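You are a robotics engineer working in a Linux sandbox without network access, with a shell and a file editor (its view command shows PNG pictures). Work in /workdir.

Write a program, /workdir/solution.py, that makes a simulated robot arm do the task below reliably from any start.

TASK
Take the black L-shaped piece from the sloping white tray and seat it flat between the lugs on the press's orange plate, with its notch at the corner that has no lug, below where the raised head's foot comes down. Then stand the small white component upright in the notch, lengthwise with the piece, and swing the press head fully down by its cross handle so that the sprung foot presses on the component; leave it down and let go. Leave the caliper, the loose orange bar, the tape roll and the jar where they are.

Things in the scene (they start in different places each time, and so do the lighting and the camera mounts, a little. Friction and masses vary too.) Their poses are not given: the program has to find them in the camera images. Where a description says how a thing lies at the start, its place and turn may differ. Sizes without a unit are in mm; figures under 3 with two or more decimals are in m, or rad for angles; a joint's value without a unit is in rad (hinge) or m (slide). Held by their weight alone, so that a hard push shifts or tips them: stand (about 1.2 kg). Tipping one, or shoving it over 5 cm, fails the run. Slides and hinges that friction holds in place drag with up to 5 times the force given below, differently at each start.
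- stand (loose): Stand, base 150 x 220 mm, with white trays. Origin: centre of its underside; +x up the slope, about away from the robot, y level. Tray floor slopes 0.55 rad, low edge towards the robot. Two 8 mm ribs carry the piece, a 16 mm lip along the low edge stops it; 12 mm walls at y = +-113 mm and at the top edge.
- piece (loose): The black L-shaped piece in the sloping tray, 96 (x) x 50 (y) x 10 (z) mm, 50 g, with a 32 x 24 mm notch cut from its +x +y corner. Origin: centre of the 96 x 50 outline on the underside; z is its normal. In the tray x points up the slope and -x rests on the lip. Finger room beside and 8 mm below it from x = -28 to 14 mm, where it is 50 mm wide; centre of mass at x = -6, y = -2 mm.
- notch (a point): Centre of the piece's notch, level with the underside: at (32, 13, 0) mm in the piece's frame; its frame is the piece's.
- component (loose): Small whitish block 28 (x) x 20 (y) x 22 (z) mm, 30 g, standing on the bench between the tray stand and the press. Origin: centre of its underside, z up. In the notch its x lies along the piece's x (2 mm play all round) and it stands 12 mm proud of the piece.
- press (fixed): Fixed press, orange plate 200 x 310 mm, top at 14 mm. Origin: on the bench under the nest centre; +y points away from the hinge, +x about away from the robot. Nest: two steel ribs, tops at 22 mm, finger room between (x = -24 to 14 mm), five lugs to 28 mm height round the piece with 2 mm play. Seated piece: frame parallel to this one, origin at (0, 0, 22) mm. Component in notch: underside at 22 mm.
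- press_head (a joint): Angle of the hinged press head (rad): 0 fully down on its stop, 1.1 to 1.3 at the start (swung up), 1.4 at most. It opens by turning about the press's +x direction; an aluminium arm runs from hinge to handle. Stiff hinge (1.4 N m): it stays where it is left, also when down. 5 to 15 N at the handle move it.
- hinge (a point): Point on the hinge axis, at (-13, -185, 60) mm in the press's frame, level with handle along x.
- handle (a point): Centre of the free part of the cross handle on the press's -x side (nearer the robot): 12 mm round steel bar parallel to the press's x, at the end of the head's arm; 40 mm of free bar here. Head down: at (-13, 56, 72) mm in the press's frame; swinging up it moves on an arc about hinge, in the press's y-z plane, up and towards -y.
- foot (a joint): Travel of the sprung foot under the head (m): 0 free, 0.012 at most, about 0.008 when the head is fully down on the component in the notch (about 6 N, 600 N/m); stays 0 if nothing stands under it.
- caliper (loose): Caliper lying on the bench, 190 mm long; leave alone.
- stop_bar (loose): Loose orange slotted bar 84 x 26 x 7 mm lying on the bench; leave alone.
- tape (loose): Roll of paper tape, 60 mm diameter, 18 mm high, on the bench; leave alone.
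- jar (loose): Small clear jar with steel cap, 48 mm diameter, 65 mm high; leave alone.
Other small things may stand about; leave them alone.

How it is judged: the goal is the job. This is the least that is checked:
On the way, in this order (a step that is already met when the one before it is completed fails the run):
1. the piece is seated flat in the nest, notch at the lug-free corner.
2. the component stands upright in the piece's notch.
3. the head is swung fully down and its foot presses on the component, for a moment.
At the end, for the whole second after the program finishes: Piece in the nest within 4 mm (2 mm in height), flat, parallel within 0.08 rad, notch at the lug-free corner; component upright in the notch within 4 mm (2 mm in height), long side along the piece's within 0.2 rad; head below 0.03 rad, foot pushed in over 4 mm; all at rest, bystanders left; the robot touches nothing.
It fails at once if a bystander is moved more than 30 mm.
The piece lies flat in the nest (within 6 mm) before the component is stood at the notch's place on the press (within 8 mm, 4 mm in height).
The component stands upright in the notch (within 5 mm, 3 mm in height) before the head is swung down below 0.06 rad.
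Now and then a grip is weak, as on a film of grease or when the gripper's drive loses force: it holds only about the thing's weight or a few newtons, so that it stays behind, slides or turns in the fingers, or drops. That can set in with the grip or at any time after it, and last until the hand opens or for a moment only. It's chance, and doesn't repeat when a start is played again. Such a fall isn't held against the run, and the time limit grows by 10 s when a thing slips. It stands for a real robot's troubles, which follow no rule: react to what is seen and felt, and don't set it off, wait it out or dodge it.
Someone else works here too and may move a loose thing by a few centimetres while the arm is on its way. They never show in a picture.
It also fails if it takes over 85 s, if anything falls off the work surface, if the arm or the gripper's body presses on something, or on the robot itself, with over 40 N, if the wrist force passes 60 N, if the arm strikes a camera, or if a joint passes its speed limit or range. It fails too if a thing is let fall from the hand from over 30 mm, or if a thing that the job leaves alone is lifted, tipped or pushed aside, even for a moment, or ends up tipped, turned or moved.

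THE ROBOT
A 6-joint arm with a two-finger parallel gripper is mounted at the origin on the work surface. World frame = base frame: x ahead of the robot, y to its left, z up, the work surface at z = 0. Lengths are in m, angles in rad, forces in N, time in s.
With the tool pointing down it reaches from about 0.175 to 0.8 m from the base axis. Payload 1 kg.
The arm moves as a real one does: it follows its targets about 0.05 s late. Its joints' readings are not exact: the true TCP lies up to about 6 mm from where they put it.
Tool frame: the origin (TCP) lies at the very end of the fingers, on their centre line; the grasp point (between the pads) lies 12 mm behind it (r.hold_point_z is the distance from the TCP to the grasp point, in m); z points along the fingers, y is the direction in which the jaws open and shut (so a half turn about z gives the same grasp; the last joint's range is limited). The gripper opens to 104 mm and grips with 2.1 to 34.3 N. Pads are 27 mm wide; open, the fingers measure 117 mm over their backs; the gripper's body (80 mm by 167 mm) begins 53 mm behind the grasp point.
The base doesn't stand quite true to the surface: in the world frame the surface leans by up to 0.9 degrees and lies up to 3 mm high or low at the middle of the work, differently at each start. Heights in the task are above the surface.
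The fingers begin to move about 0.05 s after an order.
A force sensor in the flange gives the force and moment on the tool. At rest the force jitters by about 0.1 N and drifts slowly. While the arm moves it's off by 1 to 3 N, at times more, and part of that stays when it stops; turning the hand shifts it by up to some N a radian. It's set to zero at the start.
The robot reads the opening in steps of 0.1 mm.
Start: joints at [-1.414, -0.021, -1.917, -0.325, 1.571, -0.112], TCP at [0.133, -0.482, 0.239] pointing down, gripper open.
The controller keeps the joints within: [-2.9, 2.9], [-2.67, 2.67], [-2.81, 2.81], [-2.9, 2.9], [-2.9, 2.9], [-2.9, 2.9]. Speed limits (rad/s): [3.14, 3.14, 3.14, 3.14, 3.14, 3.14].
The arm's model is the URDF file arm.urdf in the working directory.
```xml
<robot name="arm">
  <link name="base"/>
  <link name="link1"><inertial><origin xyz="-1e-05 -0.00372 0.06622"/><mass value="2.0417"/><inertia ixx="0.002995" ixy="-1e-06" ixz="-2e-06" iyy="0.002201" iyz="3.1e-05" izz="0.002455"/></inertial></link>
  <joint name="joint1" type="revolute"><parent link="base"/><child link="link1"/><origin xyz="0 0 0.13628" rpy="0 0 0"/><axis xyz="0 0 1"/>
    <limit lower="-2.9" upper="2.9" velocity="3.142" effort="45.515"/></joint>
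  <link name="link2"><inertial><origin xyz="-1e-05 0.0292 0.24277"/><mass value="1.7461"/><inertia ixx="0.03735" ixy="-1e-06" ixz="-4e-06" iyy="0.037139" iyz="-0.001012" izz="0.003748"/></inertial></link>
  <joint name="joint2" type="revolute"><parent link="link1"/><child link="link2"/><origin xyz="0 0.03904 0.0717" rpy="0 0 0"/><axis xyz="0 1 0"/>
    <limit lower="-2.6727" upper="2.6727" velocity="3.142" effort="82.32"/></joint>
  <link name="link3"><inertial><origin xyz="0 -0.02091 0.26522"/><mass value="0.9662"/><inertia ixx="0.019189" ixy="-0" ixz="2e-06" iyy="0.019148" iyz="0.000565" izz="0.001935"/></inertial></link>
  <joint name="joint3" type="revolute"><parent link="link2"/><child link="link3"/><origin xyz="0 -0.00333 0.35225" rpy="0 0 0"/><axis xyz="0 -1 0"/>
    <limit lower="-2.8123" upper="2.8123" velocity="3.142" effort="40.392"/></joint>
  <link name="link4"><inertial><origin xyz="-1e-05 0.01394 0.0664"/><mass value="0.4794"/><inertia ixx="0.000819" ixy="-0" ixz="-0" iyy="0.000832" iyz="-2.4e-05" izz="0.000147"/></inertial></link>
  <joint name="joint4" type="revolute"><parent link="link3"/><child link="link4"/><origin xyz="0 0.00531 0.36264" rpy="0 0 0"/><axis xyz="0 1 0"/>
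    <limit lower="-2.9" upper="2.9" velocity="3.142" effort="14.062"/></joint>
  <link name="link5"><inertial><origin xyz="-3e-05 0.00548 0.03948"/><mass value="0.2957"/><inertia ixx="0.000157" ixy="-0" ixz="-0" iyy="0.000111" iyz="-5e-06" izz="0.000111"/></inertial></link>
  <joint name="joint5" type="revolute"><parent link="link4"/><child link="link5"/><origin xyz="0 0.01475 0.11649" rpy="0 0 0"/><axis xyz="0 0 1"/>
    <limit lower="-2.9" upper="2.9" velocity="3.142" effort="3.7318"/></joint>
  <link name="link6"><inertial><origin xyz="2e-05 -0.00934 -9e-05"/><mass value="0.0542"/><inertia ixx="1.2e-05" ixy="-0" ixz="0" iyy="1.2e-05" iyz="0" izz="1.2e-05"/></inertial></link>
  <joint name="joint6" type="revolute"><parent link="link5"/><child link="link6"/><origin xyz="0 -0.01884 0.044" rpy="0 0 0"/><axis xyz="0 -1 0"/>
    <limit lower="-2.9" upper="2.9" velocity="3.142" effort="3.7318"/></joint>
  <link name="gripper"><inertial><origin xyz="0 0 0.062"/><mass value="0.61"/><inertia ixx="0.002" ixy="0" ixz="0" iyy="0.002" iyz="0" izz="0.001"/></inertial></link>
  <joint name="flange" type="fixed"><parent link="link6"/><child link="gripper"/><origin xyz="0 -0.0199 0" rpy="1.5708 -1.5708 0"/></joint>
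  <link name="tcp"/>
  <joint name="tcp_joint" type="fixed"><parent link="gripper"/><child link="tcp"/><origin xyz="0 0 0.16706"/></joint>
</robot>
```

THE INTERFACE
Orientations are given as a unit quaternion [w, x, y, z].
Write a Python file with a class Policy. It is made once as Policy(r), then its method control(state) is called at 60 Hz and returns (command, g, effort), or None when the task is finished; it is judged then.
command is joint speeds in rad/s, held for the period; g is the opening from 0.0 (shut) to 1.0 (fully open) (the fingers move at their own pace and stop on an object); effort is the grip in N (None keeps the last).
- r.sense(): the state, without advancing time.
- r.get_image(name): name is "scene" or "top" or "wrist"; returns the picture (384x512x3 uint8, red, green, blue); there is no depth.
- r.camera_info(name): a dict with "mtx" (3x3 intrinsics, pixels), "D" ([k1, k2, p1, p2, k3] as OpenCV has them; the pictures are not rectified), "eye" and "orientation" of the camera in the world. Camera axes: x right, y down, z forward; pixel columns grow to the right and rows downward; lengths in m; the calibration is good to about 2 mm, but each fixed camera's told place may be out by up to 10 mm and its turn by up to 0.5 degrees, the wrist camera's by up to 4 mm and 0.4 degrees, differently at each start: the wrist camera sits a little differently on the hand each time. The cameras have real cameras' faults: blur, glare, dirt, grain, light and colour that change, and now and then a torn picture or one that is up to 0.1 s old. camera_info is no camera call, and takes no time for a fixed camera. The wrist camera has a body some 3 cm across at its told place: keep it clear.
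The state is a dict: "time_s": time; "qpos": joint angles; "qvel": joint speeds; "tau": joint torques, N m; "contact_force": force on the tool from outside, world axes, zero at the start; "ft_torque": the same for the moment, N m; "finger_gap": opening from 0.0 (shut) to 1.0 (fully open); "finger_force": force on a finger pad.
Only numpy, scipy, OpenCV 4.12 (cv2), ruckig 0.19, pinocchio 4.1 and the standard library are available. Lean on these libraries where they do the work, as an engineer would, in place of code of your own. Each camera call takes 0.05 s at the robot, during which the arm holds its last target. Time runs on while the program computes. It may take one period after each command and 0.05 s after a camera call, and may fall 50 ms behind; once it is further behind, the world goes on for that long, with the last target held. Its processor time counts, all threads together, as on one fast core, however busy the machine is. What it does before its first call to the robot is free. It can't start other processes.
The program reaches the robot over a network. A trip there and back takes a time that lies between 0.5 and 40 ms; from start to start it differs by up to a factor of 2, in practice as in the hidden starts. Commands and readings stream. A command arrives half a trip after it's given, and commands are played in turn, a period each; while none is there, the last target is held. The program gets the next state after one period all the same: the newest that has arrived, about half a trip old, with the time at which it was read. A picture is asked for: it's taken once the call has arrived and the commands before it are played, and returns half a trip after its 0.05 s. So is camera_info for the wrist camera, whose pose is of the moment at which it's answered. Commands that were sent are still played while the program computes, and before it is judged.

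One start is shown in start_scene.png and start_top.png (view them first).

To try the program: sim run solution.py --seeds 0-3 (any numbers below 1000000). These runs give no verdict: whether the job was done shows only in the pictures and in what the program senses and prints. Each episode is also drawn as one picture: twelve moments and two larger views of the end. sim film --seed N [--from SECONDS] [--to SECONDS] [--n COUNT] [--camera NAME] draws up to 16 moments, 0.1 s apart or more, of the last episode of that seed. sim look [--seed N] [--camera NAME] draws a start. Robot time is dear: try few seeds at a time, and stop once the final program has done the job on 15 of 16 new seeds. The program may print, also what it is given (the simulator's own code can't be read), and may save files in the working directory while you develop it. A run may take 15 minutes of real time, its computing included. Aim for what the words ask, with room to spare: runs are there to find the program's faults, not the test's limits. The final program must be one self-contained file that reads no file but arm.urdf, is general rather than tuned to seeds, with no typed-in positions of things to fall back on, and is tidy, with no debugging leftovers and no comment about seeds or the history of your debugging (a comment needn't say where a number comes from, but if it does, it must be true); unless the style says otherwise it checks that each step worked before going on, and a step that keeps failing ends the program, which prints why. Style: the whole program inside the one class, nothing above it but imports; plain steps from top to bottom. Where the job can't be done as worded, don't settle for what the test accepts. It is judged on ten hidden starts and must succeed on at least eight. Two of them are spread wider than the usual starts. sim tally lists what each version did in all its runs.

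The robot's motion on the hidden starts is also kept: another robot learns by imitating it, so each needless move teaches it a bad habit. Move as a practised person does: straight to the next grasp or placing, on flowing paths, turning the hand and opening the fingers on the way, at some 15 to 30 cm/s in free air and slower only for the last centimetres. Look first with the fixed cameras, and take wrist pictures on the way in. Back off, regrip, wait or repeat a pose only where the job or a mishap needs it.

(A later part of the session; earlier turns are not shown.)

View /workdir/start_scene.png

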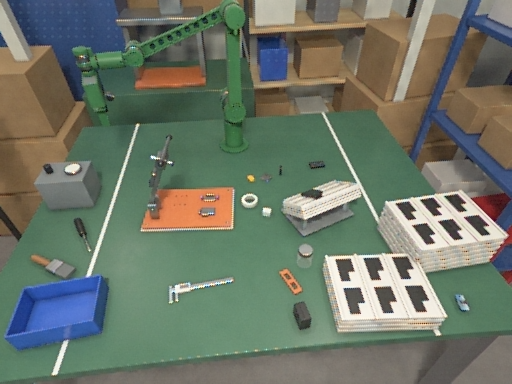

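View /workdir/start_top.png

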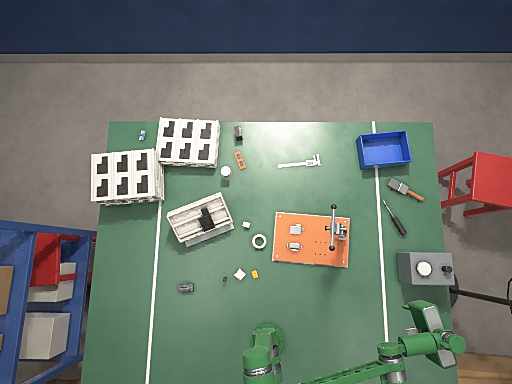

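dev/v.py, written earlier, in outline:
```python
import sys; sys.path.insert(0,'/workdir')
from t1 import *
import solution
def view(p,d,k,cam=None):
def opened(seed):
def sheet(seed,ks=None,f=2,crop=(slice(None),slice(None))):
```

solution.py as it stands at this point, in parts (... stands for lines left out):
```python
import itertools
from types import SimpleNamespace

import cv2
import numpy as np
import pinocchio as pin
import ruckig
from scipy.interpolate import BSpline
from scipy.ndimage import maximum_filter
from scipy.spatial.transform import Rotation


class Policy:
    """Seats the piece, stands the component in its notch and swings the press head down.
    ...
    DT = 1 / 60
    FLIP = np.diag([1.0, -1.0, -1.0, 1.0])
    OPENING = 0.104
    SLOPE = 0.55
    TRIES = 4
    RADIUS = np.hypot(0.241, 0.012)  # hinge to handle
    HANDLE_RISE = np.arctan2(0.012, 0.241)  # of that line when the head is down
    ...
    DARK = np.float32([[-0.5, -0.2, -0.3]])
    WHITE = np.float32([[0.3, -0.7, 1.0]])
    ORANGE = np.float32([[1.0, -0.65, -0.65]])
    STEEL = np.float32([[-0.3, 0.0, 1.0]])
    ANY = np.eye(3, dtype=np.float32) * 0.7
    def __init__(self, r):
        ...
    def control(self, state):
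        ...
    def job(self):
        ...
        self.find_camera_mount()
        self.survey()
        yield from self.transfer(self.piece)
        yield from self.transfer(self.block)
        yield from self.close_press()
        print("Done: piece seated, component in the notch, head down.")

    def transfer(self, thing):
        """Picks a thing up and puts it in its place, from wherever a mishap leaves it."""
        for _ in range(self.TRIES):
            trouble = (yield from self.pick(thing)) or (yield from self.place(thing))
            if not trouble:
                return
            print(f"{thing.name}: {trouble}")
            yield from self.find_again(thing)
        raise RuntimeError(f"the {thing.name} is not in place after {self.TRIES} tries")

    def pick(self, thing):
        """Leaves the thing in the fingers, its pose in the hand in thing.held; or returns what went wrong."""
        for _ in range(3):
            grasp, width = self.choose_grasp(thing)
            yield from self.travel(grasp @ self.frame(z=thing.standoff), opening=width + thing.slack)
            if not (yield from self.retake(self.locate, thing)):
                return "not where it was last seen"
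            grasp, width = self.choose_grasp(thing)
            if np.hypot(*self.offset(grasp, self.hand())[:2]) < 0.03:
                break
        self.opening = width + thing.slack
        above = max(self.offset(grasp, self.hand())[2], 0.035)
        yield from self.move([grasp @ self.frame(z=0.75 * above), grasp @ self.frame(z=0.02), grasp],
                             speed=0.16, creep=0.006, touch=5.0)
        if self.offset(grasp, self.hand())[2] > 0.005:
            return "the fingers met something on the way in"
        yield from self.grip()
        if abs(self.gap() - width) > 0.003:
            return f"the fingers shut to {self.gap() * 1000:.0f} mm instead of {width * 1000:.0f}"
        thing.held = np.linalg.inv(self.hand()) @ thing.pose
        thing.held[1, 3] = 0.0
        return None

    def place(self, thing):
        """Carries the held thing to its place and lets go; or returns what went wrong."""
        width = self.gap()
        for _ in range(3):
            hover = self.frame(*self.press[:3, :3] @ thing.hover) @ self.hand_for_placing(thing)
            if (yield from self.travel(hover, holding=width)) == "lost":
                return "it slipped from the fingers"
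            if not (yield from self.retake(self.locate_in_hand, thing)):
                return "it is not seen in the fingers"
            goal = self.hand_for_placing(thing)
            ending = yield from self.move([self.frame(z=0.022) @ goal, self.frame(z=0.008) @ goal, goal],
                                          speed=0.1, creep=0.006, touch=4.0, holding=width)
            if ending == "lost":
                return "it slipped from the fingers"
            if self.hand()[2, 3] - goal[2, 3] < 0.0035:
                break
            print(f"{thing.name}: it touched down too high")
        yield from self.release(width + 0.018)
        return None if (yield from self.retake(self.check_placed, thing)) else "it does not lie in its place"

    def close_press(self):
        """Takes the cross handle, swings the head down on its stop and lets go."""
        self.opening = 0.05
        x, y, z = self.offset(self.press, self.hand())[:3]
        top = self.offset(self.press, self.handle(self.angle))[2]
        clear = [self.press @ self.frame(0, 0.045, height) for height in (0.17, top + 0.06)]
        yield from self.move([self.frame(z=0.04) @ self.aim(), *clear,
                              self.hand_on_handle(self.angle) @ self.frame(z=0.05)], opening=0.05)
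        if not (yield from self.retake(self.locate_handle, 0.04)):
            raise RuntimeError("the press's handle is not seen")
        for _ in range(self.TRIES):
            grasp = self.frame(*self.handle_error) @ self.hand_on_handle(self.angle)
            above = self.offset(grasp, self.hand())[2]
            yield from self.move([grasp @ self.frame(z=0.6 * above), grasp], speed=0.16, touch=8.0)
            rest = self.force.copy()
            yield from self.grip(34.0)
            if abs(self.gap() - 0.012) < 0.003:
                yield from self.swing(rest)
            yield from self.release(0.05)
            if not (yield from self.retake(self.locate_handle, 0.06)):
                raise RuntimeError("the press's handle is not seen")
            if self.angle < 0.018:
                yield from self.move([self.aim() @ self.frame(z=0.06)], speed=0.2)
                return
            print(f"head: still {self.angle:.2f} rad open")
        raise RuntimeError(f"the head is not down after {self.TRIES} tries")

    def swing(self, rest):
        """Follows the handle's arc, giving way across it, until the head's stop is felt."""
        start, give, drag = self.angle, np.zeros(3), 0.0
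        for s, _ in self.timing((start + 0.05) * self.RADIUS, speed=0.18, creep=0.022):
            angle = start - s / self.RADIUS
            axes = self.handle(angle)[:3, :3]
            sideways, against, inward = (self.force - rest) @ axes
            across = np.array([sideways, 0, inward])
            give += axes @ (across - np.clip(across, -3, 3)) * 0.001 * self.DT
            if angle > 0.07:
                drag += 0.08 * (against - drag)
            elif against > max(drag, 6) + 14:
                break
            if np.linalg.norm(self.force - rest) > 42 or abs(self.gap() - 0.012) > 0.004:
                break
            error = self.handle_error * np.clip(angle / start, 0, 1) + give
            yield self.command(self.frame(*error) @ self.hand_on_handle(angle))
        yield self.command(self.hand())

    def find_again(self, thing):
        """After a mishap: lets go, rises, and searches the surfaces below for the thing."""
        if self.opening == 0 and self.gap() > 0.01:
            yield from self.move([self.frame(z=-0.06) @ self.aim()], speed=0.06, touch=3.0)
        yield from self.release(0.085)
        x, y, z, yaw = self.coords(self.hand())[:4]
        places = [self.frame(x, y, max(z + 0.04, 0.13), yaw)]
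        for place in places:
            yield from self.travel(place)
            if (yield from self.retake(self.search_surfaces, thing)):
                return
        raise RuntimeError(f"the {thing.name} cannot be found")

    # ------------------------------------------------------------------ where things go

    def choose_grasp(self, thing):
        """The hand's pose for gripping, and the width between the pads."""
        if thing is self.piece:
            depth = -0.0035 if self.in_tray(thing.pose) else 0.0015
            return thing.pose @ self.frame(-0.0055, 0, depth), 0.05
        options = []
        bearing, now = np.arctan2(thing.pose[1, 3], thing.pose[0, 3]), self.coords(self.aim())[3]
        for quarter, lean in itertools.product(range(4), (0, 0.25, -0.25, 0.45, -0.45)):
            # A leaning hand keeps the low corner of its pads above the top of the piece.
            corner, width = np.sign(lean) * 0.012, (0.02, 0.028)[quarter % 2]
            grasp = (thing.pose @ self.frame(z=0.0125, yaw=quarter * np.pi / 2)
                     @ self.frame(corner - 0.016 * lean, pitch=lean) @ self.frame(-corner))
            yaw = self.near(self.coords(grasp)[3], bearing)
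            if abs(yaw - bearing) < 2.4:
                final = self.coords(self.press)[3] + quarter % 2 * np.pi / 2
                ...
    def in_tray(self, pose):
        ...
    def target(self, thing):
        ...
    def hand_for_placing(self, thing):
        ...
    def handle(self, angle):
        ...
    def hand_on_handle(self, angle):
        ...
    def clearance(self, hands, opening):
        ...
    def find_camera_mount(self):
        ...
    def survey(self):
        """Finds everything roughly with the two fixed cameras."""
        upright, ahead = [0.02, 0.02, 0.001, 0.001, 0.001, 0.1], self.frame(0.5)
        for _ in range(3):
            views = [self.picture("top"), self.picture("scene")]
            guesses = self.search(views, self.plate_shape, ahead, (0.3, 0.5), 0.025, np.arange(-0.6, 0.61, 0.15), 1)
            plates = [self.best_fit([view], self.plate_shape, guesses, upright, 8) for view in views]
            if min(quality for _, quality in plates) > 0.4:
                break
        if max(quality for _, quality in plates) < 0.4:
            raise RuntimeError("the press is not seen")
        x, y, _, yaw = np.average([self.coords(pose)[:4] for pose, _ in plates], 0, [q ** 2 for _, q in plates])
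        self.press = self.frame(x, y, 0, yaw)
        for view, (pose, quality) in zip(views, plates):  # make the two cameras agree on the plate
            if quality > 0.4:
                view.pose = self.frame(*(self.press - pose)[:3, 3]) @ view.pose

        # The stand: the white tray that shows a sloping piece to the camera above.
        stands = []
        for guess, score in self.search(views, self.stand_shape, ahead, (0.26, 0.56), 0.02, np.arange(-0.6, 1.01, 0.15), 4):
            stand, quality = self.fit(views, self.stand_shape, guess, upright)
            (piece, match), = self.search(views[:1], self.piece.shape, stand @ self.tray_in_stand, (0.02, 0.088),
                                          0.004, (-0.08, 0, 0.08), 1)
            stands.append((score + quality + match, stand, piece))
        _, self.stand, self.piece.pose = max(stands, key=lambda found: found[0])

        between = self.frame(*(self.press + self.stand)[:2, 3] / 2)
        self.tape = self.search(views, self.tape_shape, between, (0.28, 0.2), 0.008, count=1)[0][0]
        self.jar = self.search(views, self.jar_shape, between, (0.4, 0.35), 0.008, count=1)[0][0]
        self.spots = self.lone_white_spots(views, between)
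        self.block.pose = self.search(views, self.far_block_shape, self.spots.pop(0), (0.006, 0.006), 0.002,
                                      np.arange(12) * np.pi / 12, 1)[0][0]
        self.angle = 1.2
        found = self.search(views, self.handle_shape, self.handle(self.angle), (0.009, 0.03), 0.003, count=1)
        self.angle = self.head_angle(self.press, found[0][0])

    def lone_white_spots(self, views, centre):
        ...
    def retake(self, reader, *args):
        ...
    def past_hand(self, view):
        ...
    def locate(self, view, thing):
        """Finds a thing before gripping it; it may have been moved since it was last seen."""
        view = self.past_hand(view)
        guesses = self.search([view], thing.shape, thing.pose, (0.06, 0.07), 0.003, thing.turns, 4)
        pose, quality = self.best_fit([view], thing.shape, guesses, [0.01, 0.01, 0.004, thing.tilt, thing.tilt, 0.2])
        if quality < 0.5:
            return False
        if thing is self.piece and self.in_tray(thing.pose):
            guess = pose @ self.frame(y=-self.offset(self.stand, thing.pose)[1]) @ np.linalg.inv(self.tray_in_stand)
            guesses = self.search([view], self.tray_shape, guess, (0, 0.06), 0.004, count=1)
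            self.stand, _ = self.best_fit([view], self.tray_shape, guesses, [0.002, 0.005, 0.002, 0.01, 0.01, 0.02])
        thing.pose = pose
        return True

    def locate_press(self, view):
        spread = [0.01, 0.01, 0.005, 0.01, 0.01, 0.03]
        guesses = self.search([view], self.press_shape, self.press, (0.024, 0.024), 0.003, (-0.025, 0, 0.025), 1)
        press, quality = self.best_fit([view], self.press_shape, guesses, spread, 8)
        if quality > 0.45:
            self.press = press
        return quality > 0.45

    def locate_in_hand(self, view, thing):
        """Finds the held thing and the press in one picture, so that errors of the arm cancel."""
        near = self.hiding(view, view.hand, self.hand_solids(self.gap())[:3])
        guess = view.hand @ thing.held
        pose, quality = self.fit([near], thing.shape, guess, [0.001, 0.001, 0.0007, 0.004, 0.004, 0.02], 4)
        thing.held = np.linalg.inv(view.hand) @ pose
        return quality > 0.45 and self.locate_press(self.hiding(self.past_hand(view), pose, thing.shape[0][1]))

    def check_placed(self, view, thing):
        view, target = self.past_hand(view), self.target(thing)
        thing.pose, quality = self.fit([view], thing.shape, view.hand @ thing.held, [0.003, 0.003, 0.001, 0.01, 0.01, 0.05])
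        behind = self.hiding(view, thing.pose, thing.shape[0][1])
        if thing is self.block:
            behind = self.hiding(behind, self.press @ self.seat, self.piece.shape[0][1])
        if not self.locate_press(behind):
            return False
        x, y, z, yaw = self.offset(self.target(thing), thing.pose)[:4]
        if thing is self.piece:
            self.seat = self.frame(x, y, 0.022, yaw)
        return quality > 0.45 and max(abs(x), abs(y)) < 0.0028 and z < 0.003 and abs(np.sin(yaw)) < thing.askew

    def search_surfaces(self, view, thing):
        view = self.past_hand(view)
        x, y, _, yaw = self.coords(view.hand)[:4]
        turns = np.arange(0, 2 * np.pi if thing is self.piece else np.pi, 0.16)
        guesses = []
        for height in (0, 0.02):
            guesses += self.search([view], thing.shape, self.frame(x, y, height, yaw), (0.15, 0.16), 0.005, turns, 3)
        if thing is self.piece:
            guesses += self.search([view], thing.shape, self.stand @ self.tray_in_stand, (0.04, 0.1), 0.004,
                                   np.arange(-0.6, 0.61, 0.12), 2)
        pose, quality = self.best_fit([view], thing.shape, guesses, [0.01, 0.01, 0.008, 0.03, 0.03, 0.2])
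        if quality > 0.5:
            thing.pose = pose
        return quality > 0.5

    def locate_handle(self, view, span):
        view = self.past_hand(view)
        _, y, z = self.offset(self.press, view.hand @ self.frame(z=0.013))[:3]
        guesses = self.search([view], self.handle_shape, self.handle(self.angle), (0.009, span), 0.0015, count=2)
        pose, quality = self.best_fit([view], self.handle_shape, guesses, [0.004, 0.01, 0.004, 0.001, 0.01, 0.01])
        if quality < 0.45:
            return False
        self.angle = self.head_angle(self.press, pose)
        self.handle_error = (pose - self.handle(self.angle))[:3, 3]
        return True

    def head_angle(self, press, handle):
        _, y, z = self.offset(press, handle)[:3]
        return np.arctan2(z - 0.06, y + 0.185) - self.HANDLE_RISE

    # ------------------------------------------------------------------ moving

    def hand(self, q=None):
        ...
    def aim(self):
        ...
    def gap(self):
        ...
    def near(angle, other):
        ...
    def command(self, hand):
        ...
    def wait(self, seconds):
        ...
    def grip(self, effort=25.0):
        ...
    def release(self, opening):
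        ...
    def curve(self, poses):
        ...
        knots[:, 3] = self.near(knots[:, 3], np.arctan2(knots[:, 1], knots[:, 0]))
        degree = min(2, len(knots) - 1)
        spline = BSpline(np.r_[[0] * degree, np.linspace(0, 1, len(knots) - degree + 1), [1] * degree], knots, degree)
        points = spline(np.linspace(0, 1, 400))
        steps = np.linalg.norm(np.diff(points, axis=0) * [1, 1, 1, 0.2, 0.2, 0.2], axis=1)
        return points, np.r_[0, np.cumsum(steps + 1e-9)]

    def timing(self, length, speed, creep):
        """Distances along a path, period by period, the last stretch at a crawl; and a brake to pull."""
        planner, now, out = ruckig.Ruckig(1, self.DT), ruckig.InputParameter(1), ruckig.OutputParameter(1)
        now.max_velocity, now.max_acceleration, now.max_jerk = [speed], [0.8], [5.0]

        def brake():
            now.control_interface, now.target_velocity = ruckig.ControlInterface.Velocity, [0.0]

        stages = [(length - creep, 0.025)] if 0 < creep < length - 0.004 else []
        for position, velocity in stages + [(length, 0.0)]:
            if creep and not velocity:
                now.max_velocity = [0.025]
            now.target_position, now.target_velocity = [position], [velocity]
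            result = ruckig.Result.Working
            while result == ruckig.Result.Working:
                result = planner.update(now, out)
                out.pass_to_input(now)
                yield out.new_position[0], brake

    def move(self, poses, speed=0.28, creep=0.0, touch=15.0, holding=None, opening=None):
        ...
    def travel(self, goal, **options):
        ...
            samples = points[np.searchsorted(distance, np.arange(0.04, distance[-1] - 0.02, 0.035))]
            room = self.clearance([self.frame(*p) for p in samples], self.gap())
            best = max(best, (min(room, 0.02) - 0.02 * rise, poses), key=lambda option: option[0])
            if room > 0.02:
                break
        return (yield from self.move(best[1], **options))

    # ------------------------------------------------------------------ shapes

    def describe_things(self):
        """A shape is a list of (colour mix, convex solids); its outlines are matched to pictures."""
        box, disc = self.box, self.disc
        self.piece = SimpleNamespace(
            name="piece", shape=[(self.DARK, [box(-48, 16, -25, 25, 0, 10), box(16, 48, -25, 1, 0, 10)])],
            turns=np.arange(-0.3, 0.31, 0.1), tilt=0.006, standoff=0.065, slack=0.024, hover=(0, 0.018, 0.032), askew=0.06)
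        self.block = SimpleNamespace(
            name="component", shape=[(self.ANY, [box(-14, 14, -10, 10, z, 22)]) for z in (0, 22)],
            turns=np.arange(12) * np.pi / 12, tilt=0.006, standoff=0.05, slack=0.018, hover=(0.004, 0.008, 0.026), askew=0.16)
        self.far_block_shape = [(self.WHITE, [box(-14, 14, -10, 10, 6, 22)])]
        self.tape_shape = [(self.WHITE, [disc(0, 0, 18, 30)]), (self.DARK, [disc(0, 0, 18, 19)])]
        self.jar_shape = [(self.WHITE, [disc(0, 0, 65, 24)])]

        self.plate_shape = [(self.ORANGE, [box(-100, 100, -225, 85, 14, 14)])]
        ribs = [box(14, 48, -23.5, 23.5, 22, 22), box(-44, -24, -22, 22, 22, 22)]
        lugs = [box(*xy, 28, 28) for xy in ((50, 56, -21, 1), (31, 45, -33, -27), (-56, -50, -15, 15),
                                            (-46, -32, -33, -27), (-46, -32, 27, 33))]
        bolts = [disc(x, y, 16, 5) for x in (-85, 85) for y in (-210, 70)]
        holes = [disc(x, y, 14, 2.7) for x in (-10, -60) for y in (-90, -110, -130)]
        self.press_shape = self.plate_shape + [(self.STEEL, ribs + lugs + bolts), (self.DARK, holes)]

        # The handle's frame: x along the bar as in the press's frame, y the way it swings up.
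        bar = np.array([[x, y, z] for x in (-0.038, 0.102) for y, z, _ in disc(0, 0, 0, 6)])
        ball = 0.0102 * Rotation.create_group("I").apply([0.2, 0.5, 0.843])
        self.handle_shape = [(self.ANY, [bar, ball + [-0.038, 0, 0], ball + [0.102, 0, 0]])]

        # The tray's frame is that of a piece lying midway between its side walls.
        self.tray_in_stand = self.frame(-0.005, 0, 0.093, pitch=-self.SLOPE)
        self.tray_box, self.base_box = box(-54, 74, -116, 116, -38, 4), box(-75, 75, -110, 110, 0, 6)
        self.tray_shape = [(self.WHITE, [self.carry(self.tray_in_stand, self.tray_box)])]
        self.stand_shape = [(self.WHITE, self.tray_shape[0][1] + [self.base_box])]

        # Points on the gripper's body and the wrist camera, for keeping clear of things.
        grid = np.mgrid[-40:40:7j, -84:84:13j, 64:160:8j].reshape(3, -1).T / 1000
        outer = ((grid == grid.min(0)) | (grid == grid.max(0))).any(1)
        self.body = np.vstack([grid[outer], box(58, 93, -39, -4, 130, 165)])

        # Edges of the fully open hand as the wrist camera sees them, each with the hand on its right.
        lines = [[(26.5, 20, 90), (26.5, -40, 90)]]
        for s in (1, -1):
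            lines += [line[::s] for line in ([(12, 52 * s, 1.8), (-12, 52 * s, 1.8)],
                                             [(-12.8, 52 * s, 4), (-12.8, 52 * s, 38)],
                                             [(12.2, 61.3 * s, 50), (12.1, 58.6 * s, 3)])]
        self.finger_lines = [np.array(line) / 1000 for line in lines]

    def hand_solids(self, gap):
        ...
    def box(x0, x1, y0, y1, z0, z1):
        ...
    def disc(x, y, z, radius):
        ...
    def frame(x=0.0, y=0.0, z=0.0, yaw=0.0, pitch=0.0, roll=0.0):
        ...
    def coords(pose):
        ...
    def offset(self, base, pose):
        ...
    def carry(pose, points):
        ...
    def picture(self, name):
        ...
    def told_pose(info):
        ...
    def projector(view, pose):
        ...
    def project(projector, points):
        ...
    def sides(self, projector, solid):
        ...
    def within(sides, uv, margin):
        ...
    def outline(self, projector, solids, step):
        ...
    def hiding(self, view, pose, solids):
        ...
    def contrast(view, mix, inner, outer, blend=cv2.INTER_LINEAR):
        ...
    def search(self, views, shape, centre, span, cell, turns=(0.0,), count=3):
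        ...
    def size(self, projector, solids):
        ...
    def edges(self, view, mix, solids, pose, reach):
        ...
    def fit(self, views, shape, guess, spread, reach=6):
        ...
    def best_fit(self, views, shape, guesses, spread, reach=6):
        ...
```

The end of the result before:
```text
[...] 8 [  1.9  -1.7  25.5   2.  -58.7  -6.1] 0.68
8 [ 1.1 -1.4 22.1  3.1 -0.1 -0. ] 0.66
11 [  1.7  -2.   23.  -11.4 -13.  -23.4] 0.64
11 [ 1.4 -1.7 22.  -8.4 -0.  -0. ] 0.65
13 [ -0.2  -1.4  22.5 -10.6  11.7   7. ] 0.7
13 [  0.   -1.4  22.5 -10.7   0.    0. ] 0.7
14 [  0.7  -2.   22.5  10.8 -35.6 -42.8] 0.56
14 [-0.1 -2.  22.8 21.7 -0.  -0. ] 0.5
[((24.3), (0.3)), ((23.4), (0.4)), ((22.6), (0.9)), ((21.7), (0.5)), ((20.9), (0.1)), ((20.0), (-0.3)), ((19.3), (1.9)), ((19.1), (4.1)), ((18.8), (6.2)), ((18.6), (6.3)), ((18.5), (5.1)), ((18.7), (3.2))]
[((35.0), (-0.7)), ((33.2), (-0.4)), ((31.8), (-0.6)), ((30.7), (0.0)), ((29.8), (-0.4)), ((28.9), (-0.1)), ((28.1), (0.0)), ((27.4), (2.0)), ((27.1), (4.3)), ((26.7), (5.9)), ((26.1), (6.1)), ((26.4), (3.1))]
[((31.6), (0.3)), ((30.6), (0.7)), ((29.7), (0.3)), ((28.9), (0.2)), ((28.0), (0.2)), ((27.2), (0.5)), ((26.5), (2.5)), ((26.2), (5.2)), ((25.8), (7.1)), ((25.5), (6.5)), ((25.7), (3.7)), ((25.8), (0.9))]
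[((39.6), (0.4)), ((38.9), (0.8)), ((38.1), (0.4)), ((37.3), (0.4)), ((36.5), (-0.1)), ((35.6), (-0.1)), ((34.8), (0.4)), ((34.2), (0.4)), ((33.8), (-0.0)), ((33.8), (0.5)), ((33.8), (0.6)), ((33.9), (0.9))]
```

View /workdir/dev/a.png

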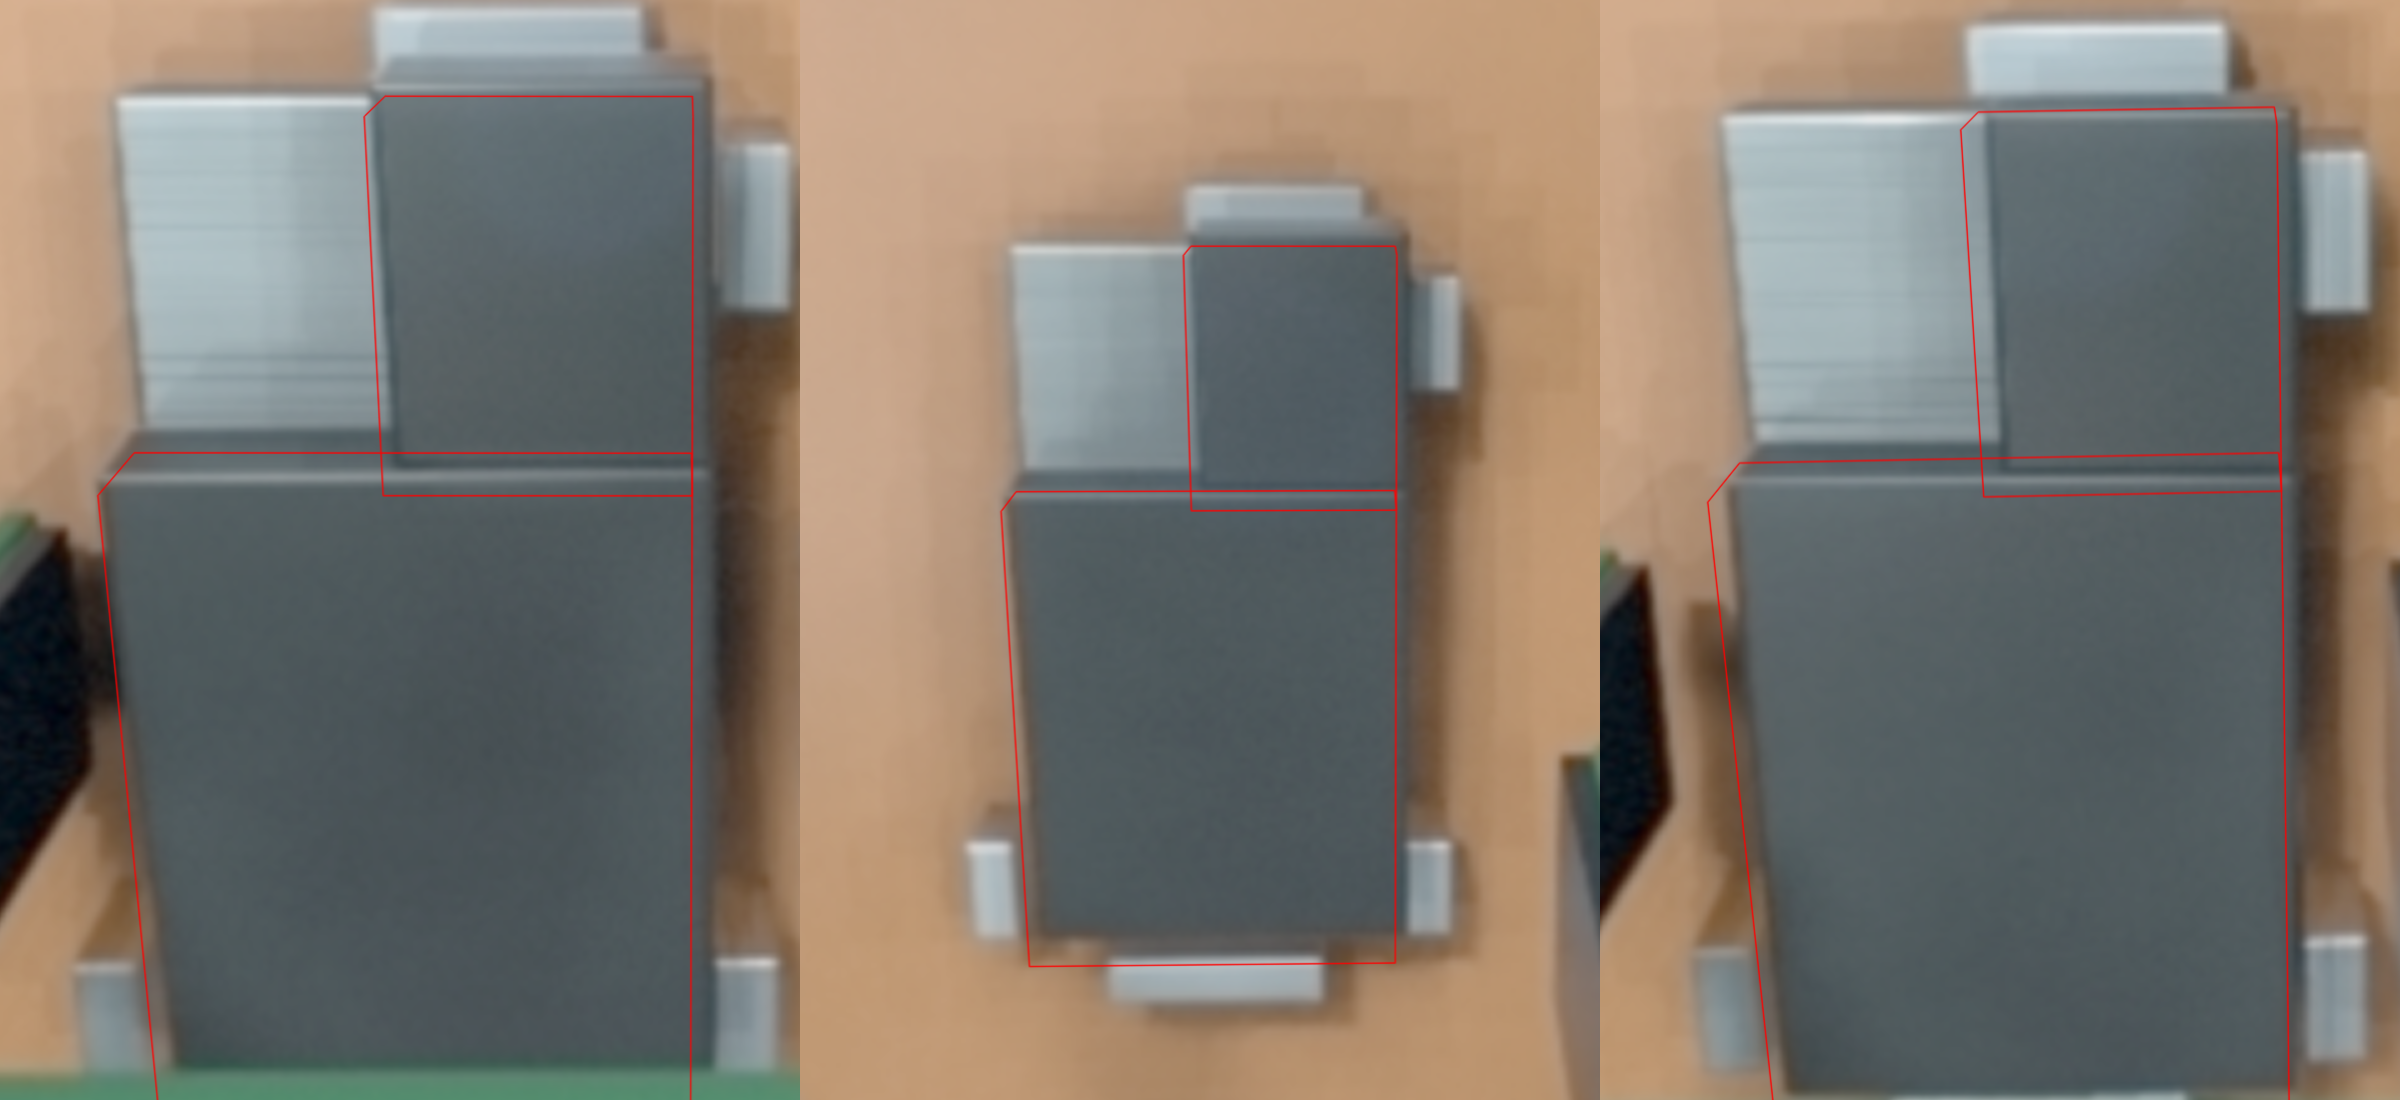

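```bash
cd /workdir; python - <<'E'
s=open('solution.py').read()
def sub(a,b,new):
    global s
    i=s.index(a); j=s.index(b,i); s=s[:i]+new+s[j:]
sub("    def transfer(","    # ------------------------------------------------------------------ where things go",'''    def transfer(self, thing):
        """Picks a thing up and puts it in its place, from wherever a mishap leaves it."""
        for _ in range(self.TRIES):
            trouble = (yield from self.pick(thing)) or (yield from self.place(thing))
            if not trouble:
                return
            print(f"{thing.name}: {trouble}")
            if thing.lost:
                yield from self.find_again(thing)
        raise RuntimeError(f"the {thing.name} is not in place after {self.TRIES} tries")

    def pick(self, thing):
        """Leaves the thing in the fingers, its pose in the hand in thing.held; or returns what went wrong."""
        grasp, width = self.choose_grasp(thing)
        for _ in range(3):
            yield from self.travel(grasp @ self.frame(z=thing.standoff), opening=width + thing.slack)
            thing.lost = not (yield from self.retake(self.locate, thing))
            if thing.lost:
                return "it is not where it was last seen"
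            grasp, width = self.choose_grasp(thing)
            if np.hypot(*self.offset(grasp, self.hand())[:2]) < 0.06:
                break
        self.opening = width + thing.slack
        yield from self.home_in(grasp, grasp[:3, 2], straight=0.02, speed=0.05, touch=5.0)
        if self.offset(grasp, self.hand())[2] > 0.005:
            return "the fingers met something on the way in"
        yield from self.grip()
        if abs(self.gap() - width) > 0.003:
            trouble = f"the fingers shut to {self.gap() * 1000:.0f} mm instead of {width * 1000:.0f}"
            yield from self.release(width + thing.slack)
            return trouble
        thing.held = np.linalg.inv(self.hand()) @ thing.pose
        thing.held[1, 3] = 0.0
        return None

    def place(self, thing):
        """Carries the held thing to its place and lets go; or returns what went wrong."""
        width = self.gap()
        hover = self.frame(*self.press[:3, :3] @ thing.hover) @ self.hand_for_placing(thing)
        ending = yield from self.travel(hover, holding=width)
        for tries_left in (2, 1, 0):
            if ending == "lost" or not (yield from self.retake(self.locate_in_hand, thing)):
                return (yield from self.give_up_hold(thing, width))
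            goal = self.hand_for_placing(thing)
            ending = yield from self.home_in(goal, self.press[:3, 2], straight=0.014, speed=0.022, touch=3.5, holding=width)
            if ending == "there" or not tries_left or self.hand()[2, 3] < goal[2, 3] + 0.0012:
                break
            if ending == "touch":
                print(f"{thing.name}: it touched down too high")
                ending = yield from self.move([self.frame(z=0.012) @ self.aim()], holding=width)
        yield from self.release(width + 0.018)
        placed = yield from self.retake(self.check_placed, thing)
        return None if placed else "it does not lie in its place"

    def give_up_hold(self, thing, width):
        """The thing has slipped: sets down whatever is still between the fingers, and notes where to look."""
        if self.gap() > 0.008:
            self.lost_at = self.hand()
            yield from self.move([self.frame(z=0.004 - self.aim()[2, 3]) @ self.aim()], speed=0.05, touch=3.5)
            yield from self.release(min(self.gap() + 0.02, self.OPENING))
        last = self.lost_at @ thing.held
        thing.lost = np.linalg.norm((last - thing.pose)[:3, 3]) > 0.035
        if thing.lost:
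            thing.pose = last
        return "it slipped in the fingers"

    def find_again(self, thing):
        """Searches the surfaces from above: where the thing was lost, then at the other likely places."""
        places = [thing.pose] + thing.other_places
        for place in places:
            yaw = self.coords(self.press)[3]
            lookouts = [self.frame(*place[:2, 3], height, yaw) @ self.frame(-0.02, aside)
                        for aside in (0, 0.03, 0.06, 0.1) for height in (0.12, 0.18)]
            lookout = next((pose for pose in lookouts if self.clearance([pose], 0.09) > 0.02), lookouts[-1])
            yield from self.travel(lookout, opening=0.09)
            if (yield from self.retake(self.search_surfaces, thing)):
                return
        raise RuntimeError(f"the {thing.name} cannot be found")

    def close_press(self):
        """Takes the cross handle, swings the head down on its stop and lets go."""
        top = self.offset(self.press, self.handle(self.angle))[2]
        past_head = [self.press @ self.frame(0, 0.045, height) for height in (0.17, top + 0.06)]
        yield from self.move([self.frame(z=0.04) @ self.aim(), *past_head,
                              self.hand_on_handle(self.angle) @ self.frame(z=0.06)], opening=0.05)
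        for tries in range(self.TRIES + 1):
            if not (yield from self.retake(self.locate_handle)):
                raise RuntimeError("the press's handle is not seen")
            if self.angle < 0.018:
                return
            if tries:
                print(f"head: still {self.angle:.2f} rad open")
            if tries == self.TRIES:
                raise RuntimeError(f"the head is not down after {self.TRIES} tries")
            grasp = self.frame(*self.handle_error) @ self.hand_on_handle(self.angle)
            yield from self.home_in(grasp, grasp[:3, 2], straight=0.012, speed=0.06, touch=8.0)
            rest = self.force.copy()
            yield from self.grip(34.0)
            if abs(self.gap() - 0.012) < 0.003:
                yield from self.swing(rest)
            yield from self.release(0.05)
            yield from self.move([self.aim() @ self.frame(z=0.06)])

    def swing(self, rest):
        """Follows the handle's arc, giving way across it, until the head's stop is felt or the grip fails."""
        start, give, drag = self.angle, np.zeros(3), 0.0
        for s, _ in self.timing((start + 0.05) * self.RADIUS, speed=0.2, creep=0.02):
            self.angle = start - s / self.RADIUS
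            axes = self.handle(self.angle)[:3, :3]
            sideways, against, inward = (self.force - rest) @ axes
            across = np.array([sideways, 0, inward])
            give += axes @ (across - np.clip(across, -3, 3)) * 0.001 * self.DT
            if self.angle > 0.05:
                drag += 0.08 * (against - drag)
            elif against > max(drag, 5) + 12:
                break
            if np.linalg.norm(self.force - rest) > 42 or abs(self.gap() - 0.012) > 0.004:
                break
            error = self.handle_error * np.clip(self.angle / start, 0, 1) + give
            yield self.command(self.frame(*error) @ self.hand_on_handle(self.angle))
        self.angle = max(self.head_angle(self.press, self.hand() @ self.frame(z=0.013)), 0.0)
        yield self.command(self.hand())

''')
sub("    def locate_in_hand","    def search_surfaces",'''    def locate_in_hand(self, view, thing):
        """Finds the held thing and the press in one picture, so that errors of the arm cancel."""
        near = self.hiding(view, view.hand, self.hand_solids(self.gap())[:3])
        pose, quality = self.fit([near], thing.shape, view.hand @ thing.held, [0.0015, 0.0015, 0.001, 0.006, 0.006, 0.02], 4)
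        if quality < 0.6:  # it may have slid or swung between the pads
            guesses = []
            for drop, swing in itertools.product((0, 0.003, 0.006), np.arange(-0.7, 0.71, 0.1)):
                grip = view.hand @ self.frame(z=0.005 - drop, pitch=swing) @ self.frame(z=-0.005)
                guesses += self.search([near], thing.shape, grip @ thing.held, (0.015, 0.015), 0.0015, count=1)
            guesses.sort(key=lambda guess: -guess[1])
            slipped = self.best_fit([near], thing.shape, guesses[:5], [0.003, 0.003, 0.003, 0.03, 0.03, 0.02], 4)
            if slipped[1] > quality + 0.12:
                pose, quality = slipped
        if quality < 0.4:
            return False
        thing.held = np.linalg.inv(view.hand) @ pose
        return self.locate_press(self.hiding(self.past_hand(view), pose, thing.shape[0][1]))

    def check_placed(self, view, thing):
        """Measures the thing that was let go against the press."""
        view, target = self.past_hand(view), self.target(thing)
        x, y, _, yaw = self.offset(target, view.hand @ thing.held)[:4]
        guess = target @ self.frame(x, y, 0, yaw)
        thing.pose, quality = self.fit([view], thing.shape, guess, [0.003, 0.003, 0.002, 0.01, 0.01, 0.05])
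        thing.lost = quality < 0.4
        behind = self.hiding(view, thing.pose, thing.shape[0][1])
        if thing is self.block:
            behind = self.hiding(behind, self.press @ self.seat, self.piece.shape[0][1])
        self.locate_press(behind)
        x, y, z, yaw = self.offset(self.target(thing), thing.pose)[:4]
        if thing is self.piece:
            self.seat = self.frame(x, y, 0.022, yaw)
        return not thing.lost and max(abs(x), abs(y)) < 0.0028 and z < 0.0025 and abs(np.sin(yaw)) < thing.askew

''')
sub("    def locate_handle","    def head_angle",'''    def locate_handle(self, view):
        """Measures the head's angle, and how far the handle is from where the arm reckons it to be."""
        view, guesses = self.past_hand(view), []
        for angle in self.angle + np.array([-0.08, 0, 0.08, 0.16]):
            guesses += self.search([view], self.handle_shape, self.handle(angle), (0.008, 0.01), 0.002, count=1)
        guesses.sort(key=lambda guess: -guess[1])
        pose, quality = self.best_fit([view], self.handle_shape, guesses[:2], [0.004, 0.01, 0.004, 0.001, 0.01, 0.01])
        if quality < 0.45:
            return False
        self.angle = self.head_angle(self.press, pose)
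        self.handle_error = (pose - self.handle(self.angle))[:3, 3]
        return True

''')
sub("    def move(","    # ------------------------------------------------------------------ shapes",'''    def upset(self, rest, axis, touch, holding):
        """"lost" if the held width is gone; "touch" if the hand is pushed back along the axis by more
        than touch newtons, or any way by 15."""
        push = self.force - rest
        if push @ axis > touch or np.linalg.norm(push) > 15:
            return "touch"
        if holding and self.gap() < holding - 0.004:
            return "lost"
        return None

    def move(self, poses, speed=0.28, touch=15.0, holding=None, opening=None):
        """Follows a curve and tells how it ended. The fingers go to opening once the hand is on its way."""
        points, distance = self.curve(poses)
        rest, ending = self.force.copy(), "there"
        for s, brake in self.timing(distance[-1], speed):
            upset = self.upset(rest, self.aim()[:3, 2], touch, holding)
            if upset == "touch":
                yield self.command(self.hand())
                return upset
            if upset and ending == "there":
                ending, self.lost_at = upset, self.hand()
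                brake()
            if opening and s > min(0.025, distance[-1] / 2):
                self.opening = opening
            yield self.command(self.frame(*(np.interp(s, distance, column) for column in points.T)))
        return ending

    def travel(self, goal, **options):
        """Lifts away along the fingers and goes to the goal, arching no higher than obstacles demand."""
        start = self.aim()
        length = np.linalg.norm((goal - start)[:3, 3])
        lift = start @ self.frame(z=min(0.05, 0.6 * length) if start[2, 3] < 0.15 else 0.0)
        if length < 0.1:
            return (yield from self.move([lift, goal], **options))
        a, b = self.coords(lift), self.coords(goal)
        a[3], b[3] = (self.near(p[3], np.arctan2(p[1], p[0])) for p in (a, b))
        routes = []
        for rise in np.arange(0.01, 0.22, 0.035):
            middle = (a + b) / 2 * [1, 1, 1, 1, 0.5, 1] + [0, 0, rise, 0, 0, 0]
            poses = [lift, self.frame(*middle), goal]
            points, distance = self.curve(poses)
            samples = points[np.searchsorted(distance, np.arange(0.05, distance[-1] - 0.02, 0.035))]
            room = self.clearance([self.frame(*p) for p in samples], self.gap())
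            routes.append((min(room, 0.02) - 0.02 * rise, poses))
            if room > 0.02:
                break
        return (yield from self.move(max(routes, key=lambda route: route[0])[1], **options))

    def home_in(self, goal, axis, straight, speed, touch, holding=None):
        """Swoops onto the line along the axis through the goal, and follows its last straight stretch
        slowly, steering out the joints' sideways lag. Tells how it ended."""
        start, rest, trim = self.offset(goal, self.aim()), self.force.copy(), np.zeros(3)
        up = goal[:3, :3].T @ axis
        height = start[:3] @ up
        aside = np.r_[start[:3] - height * up, start[3:]]
        straight = min(straight, 0.7 * height)
        swoop = max(0.5, np.sqrt(12 * np.linalg.norm(aside[:3])), 1.1 * np.abs(aside[3:]).max())
        total = swoop + straight / speed + 0.05
        descent = CubicHermiteSpline([0, swoop, total - 0.1, total], [height, straight, 0.05 * speed, 0], [0, -speed, -speed, 0])
        for t in np.minimum(np.arange(self.DT, total + 0.1, self.DT), total):
            upset = self.upset(rest, axis, touch, holding)
            if upset:
                self.lost_at = self.hand()
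                yield self.command(self.hand())
                return upset
            if t > swoop + 0.08:
                error = self.offset(goal, self.hand())[:3]
                trim -= 4.0 * self.DT * (error - (error @ up) * up)
            u = min(t / swoop, 1)
            coords = aside * (1 - u ** 3 * (10 - 15 * u + 6 * u * u))
            coords[:3] += descent(t) * up + trim
            yield self.command(goal @ self.frame(*coords))
        return "there"

''')
s=s.replace("import BSpline","import BSpline, CubicHermiteSpline").replace("def timing(self, length, speed, creep)","def timing(self, length, speed, creep=0.0)").replace("[0.8], [5.0]","[0.8], [3.0]")
s=s.replace("hover=(0, 0.018, 0.032)","hover=(0, 0.015, 0.03)").replace("hover=(0.004, 0.008, 0.026)","hover=(0.003, 0.003, 0.026)")
s=s.replace('''        self.spots = self.lone_white_spots(views, between)
''','''        spot, *self.block.other_places = self.lone_white_spots(views, between)
        self.piece.other_places = [between, self.stand, self.press]
''').replace("self.spots.pop(0)","spot")
open('solution.py','w').write(s)
E
cat > dev/a3.py <<'E'
from v import *
p,d=opened(7); v=p.past_hand(view(p,d,3)); f=[f for f in d['fits'] if f.get('name')=='tray_shape'][0]
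for T,s in p.search([v],p.tray_shape,f['guess'],(0.004,.06),.004,count=4): print(p.offset(f['guess'],T),s, p.fit([v],p.tray_shape,T,[0.002, 0.005, 0.002, 0.01, 0.01, 0.02])[1])
print(p.offset(f['guess'],f['pose']))
save('a',np.hstack([draw(p,v,[(p.tray_shape,f['guess'])]),cv2.resize(cv2.transform(v.rgb,p.WHITE).clip(0,255).astype('u1'),None,fx=2,fy=2)[...,None].repeat(3,2)]))
E
python dev/a3.py
```

View /workdir/dev/a.png

```text
[ 0.004 -0.012 -0.     0.     0.     0.   ] 0.1573743373155594 0.5297619047619048
[ 0.004 -0.004 -0.     0.     0.     0.   ] 0.1469479352235794 0.5671641791044776
[0.004 0.028 0.    0.    0.    0.   ] 0.11616289615631104 0.525679758308157
[ 0.    -0.024 -0.     0.     0.     0.   ] 0.04634407162666321 0.49702380952380953
[-0.0004 -0.0022  0.0017  0.0074 -0.0007  0.0056]
```

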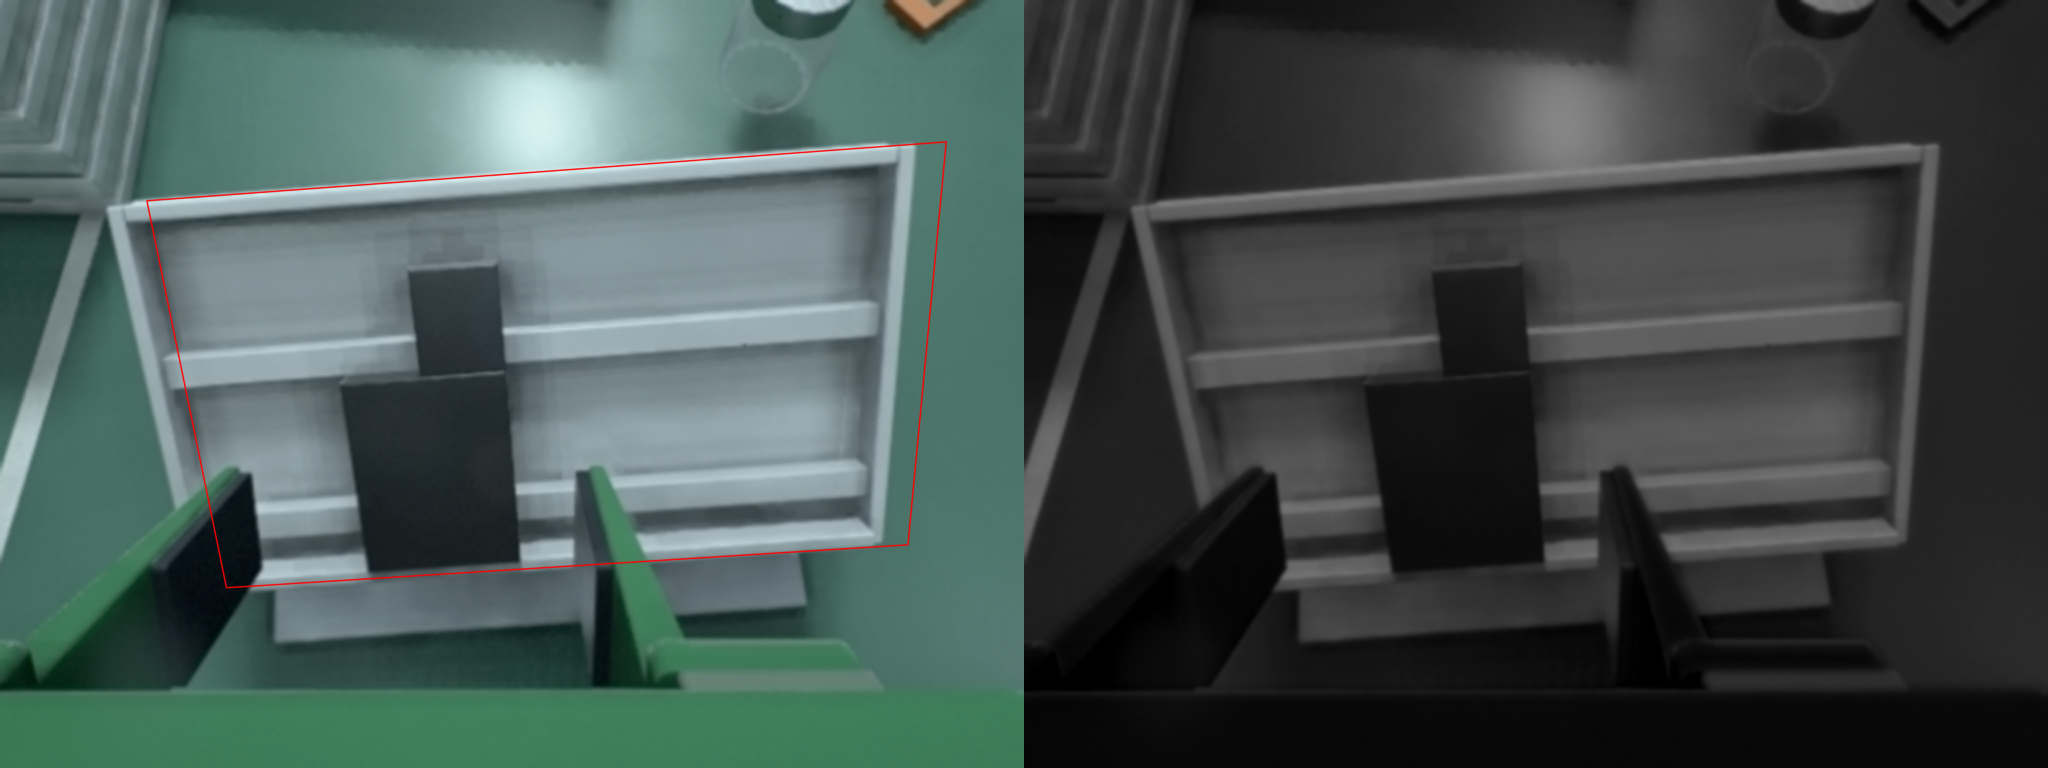

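```bash
cd /workdir; cat >> dev/a3.py <<'E'
for y in np.arange(-.012,.03,.003):
    T=f['guess']@p.frame(y=y); print(round(y,3),p.search([v],p.tray_shape,T,(0,0),.004)[0][1],p.fit([v],p.tray_shape,T,[0.002, 0.005, 0.002, 0.01, 0.01, 0.02])[1])
T=f['guess']@p.frame(y=.0105);P=p.projector(v,T); pts,n=p.outline(P,p.tray_shape[0][1],35); uv=p.project(P,pts)
print(np.c_[uv,n,p.contrast(v,p.WHITE,(uv-5*n)[None],(uv+5*n)[None])[0]].round(1))
E
python dev/a3.py
```

```text
[ 0.004 -0.012 -0.     0.     0.     0.   ] 0.1573743373155594 0.5297619047619048
[ 0.004 -0.004 -0.     0.     0.     0.   ] 0.1469479352235794 0.5671641791044776
[0.004 0.028 0.    0.    0.    0.   ] 0.11616289615631104 0.525679758308157
[ 0.    -0.024 -0.     0.     0.     0.   ] 0.04634407162666321 0.49702380952380953
[-0.0004 -0.0022  0.0017  0.0074 -0.0007  0.0056]
-0.012 0.1235513836145401 0.5333333333333333
-0.009 0.10158088803291321 0.5304347826086957
-0.006 0.03683042526245117 0.5659824046920822
-0.003 0.05387762188911438 0.5659824046920822
-0.0 0.12233637273311615 0.5689149560117303
0.003 0.07611264288425446 0.5630498533724341
0.006 0.05821424722671509 0.712166172106825
0.009 0.2099495679140091 0.9002932551319648
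0.012 0.021436035633087158 0.9002932551319648
0.015 -0.09420998394489288 0.6497005988023952
0.018 0.00890737771987915 0.5578635014836796
0.021 -0.013831377029418945 0.5650887573964497
0.024 0.010494738817214966 0.5446428571428571
0.027 0.08188754320144653 0.5252225519287834
[[452.5  92.4   1.    0.1  22.6]
 [449.3 131.7   1.    0.1  29.4]
 [446.3 168.7   1.    0.1  28.6]
 [443.4 203.6   1.    0.1  29.3]
 [440.8 236.7   1.    0.1  31.4]
 [438.2 268.    1.    0.1  64.3]
 [407.5 274.8   0.1   1.   64.4]
 [371.5 277.1   0.1   1.   52.4]
 [335.6 279.4   0.1   1.   61.1]
 [299.8 281.6   0.1   1.   18.2]
 [264.2 283.8   0.1   1.   60.4]
 [228.7 286.1   0.1   1.  -34.5]
 [193.3 288.3   0.1   1.  -46.6]
 [158.1 290.5   0.1   1.   51.7]
 [123.  292.7   0.1   1.  -18.1]
 [ 95.8 286.2  -1.    0.2   0.3]
 [ 89.1 255.2  -1.    0.2 -12.2]
 [ 81.9 222.5  -1.    0.2  50.2]
 [ 74.3 187.9  -1.    0.2  42.1]
 [ 66.3 151.3  -1.    0.2  43.8]
 [ 57.7 112.3  -1.    0.2  46.5]
 [ 80.5  99.3  -0.1  -1.   65.9]
 [115.5  96.8  -0.1  -1.   59.9]
 [150.5  94.2  -0.1  -1.   54.5]
 [185.7  91.6  -0.1  -1.   49.3]
 [221.1  89.   -0.1  -1.   30.8]
 [256.6  86.4  -0.1  -1.  -10.1]
 [292.2  83.8  -0.1  -1.   -4.5]
 [327.9  81.1  -0.1  -1.   27.4]
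 [363.8  78.5  -0.1  -1.   55.4]
 [399.9  75.8  -0.1  -1.   74.3]
 [436.   73.2  -0.1  -1.   58.1]]
```

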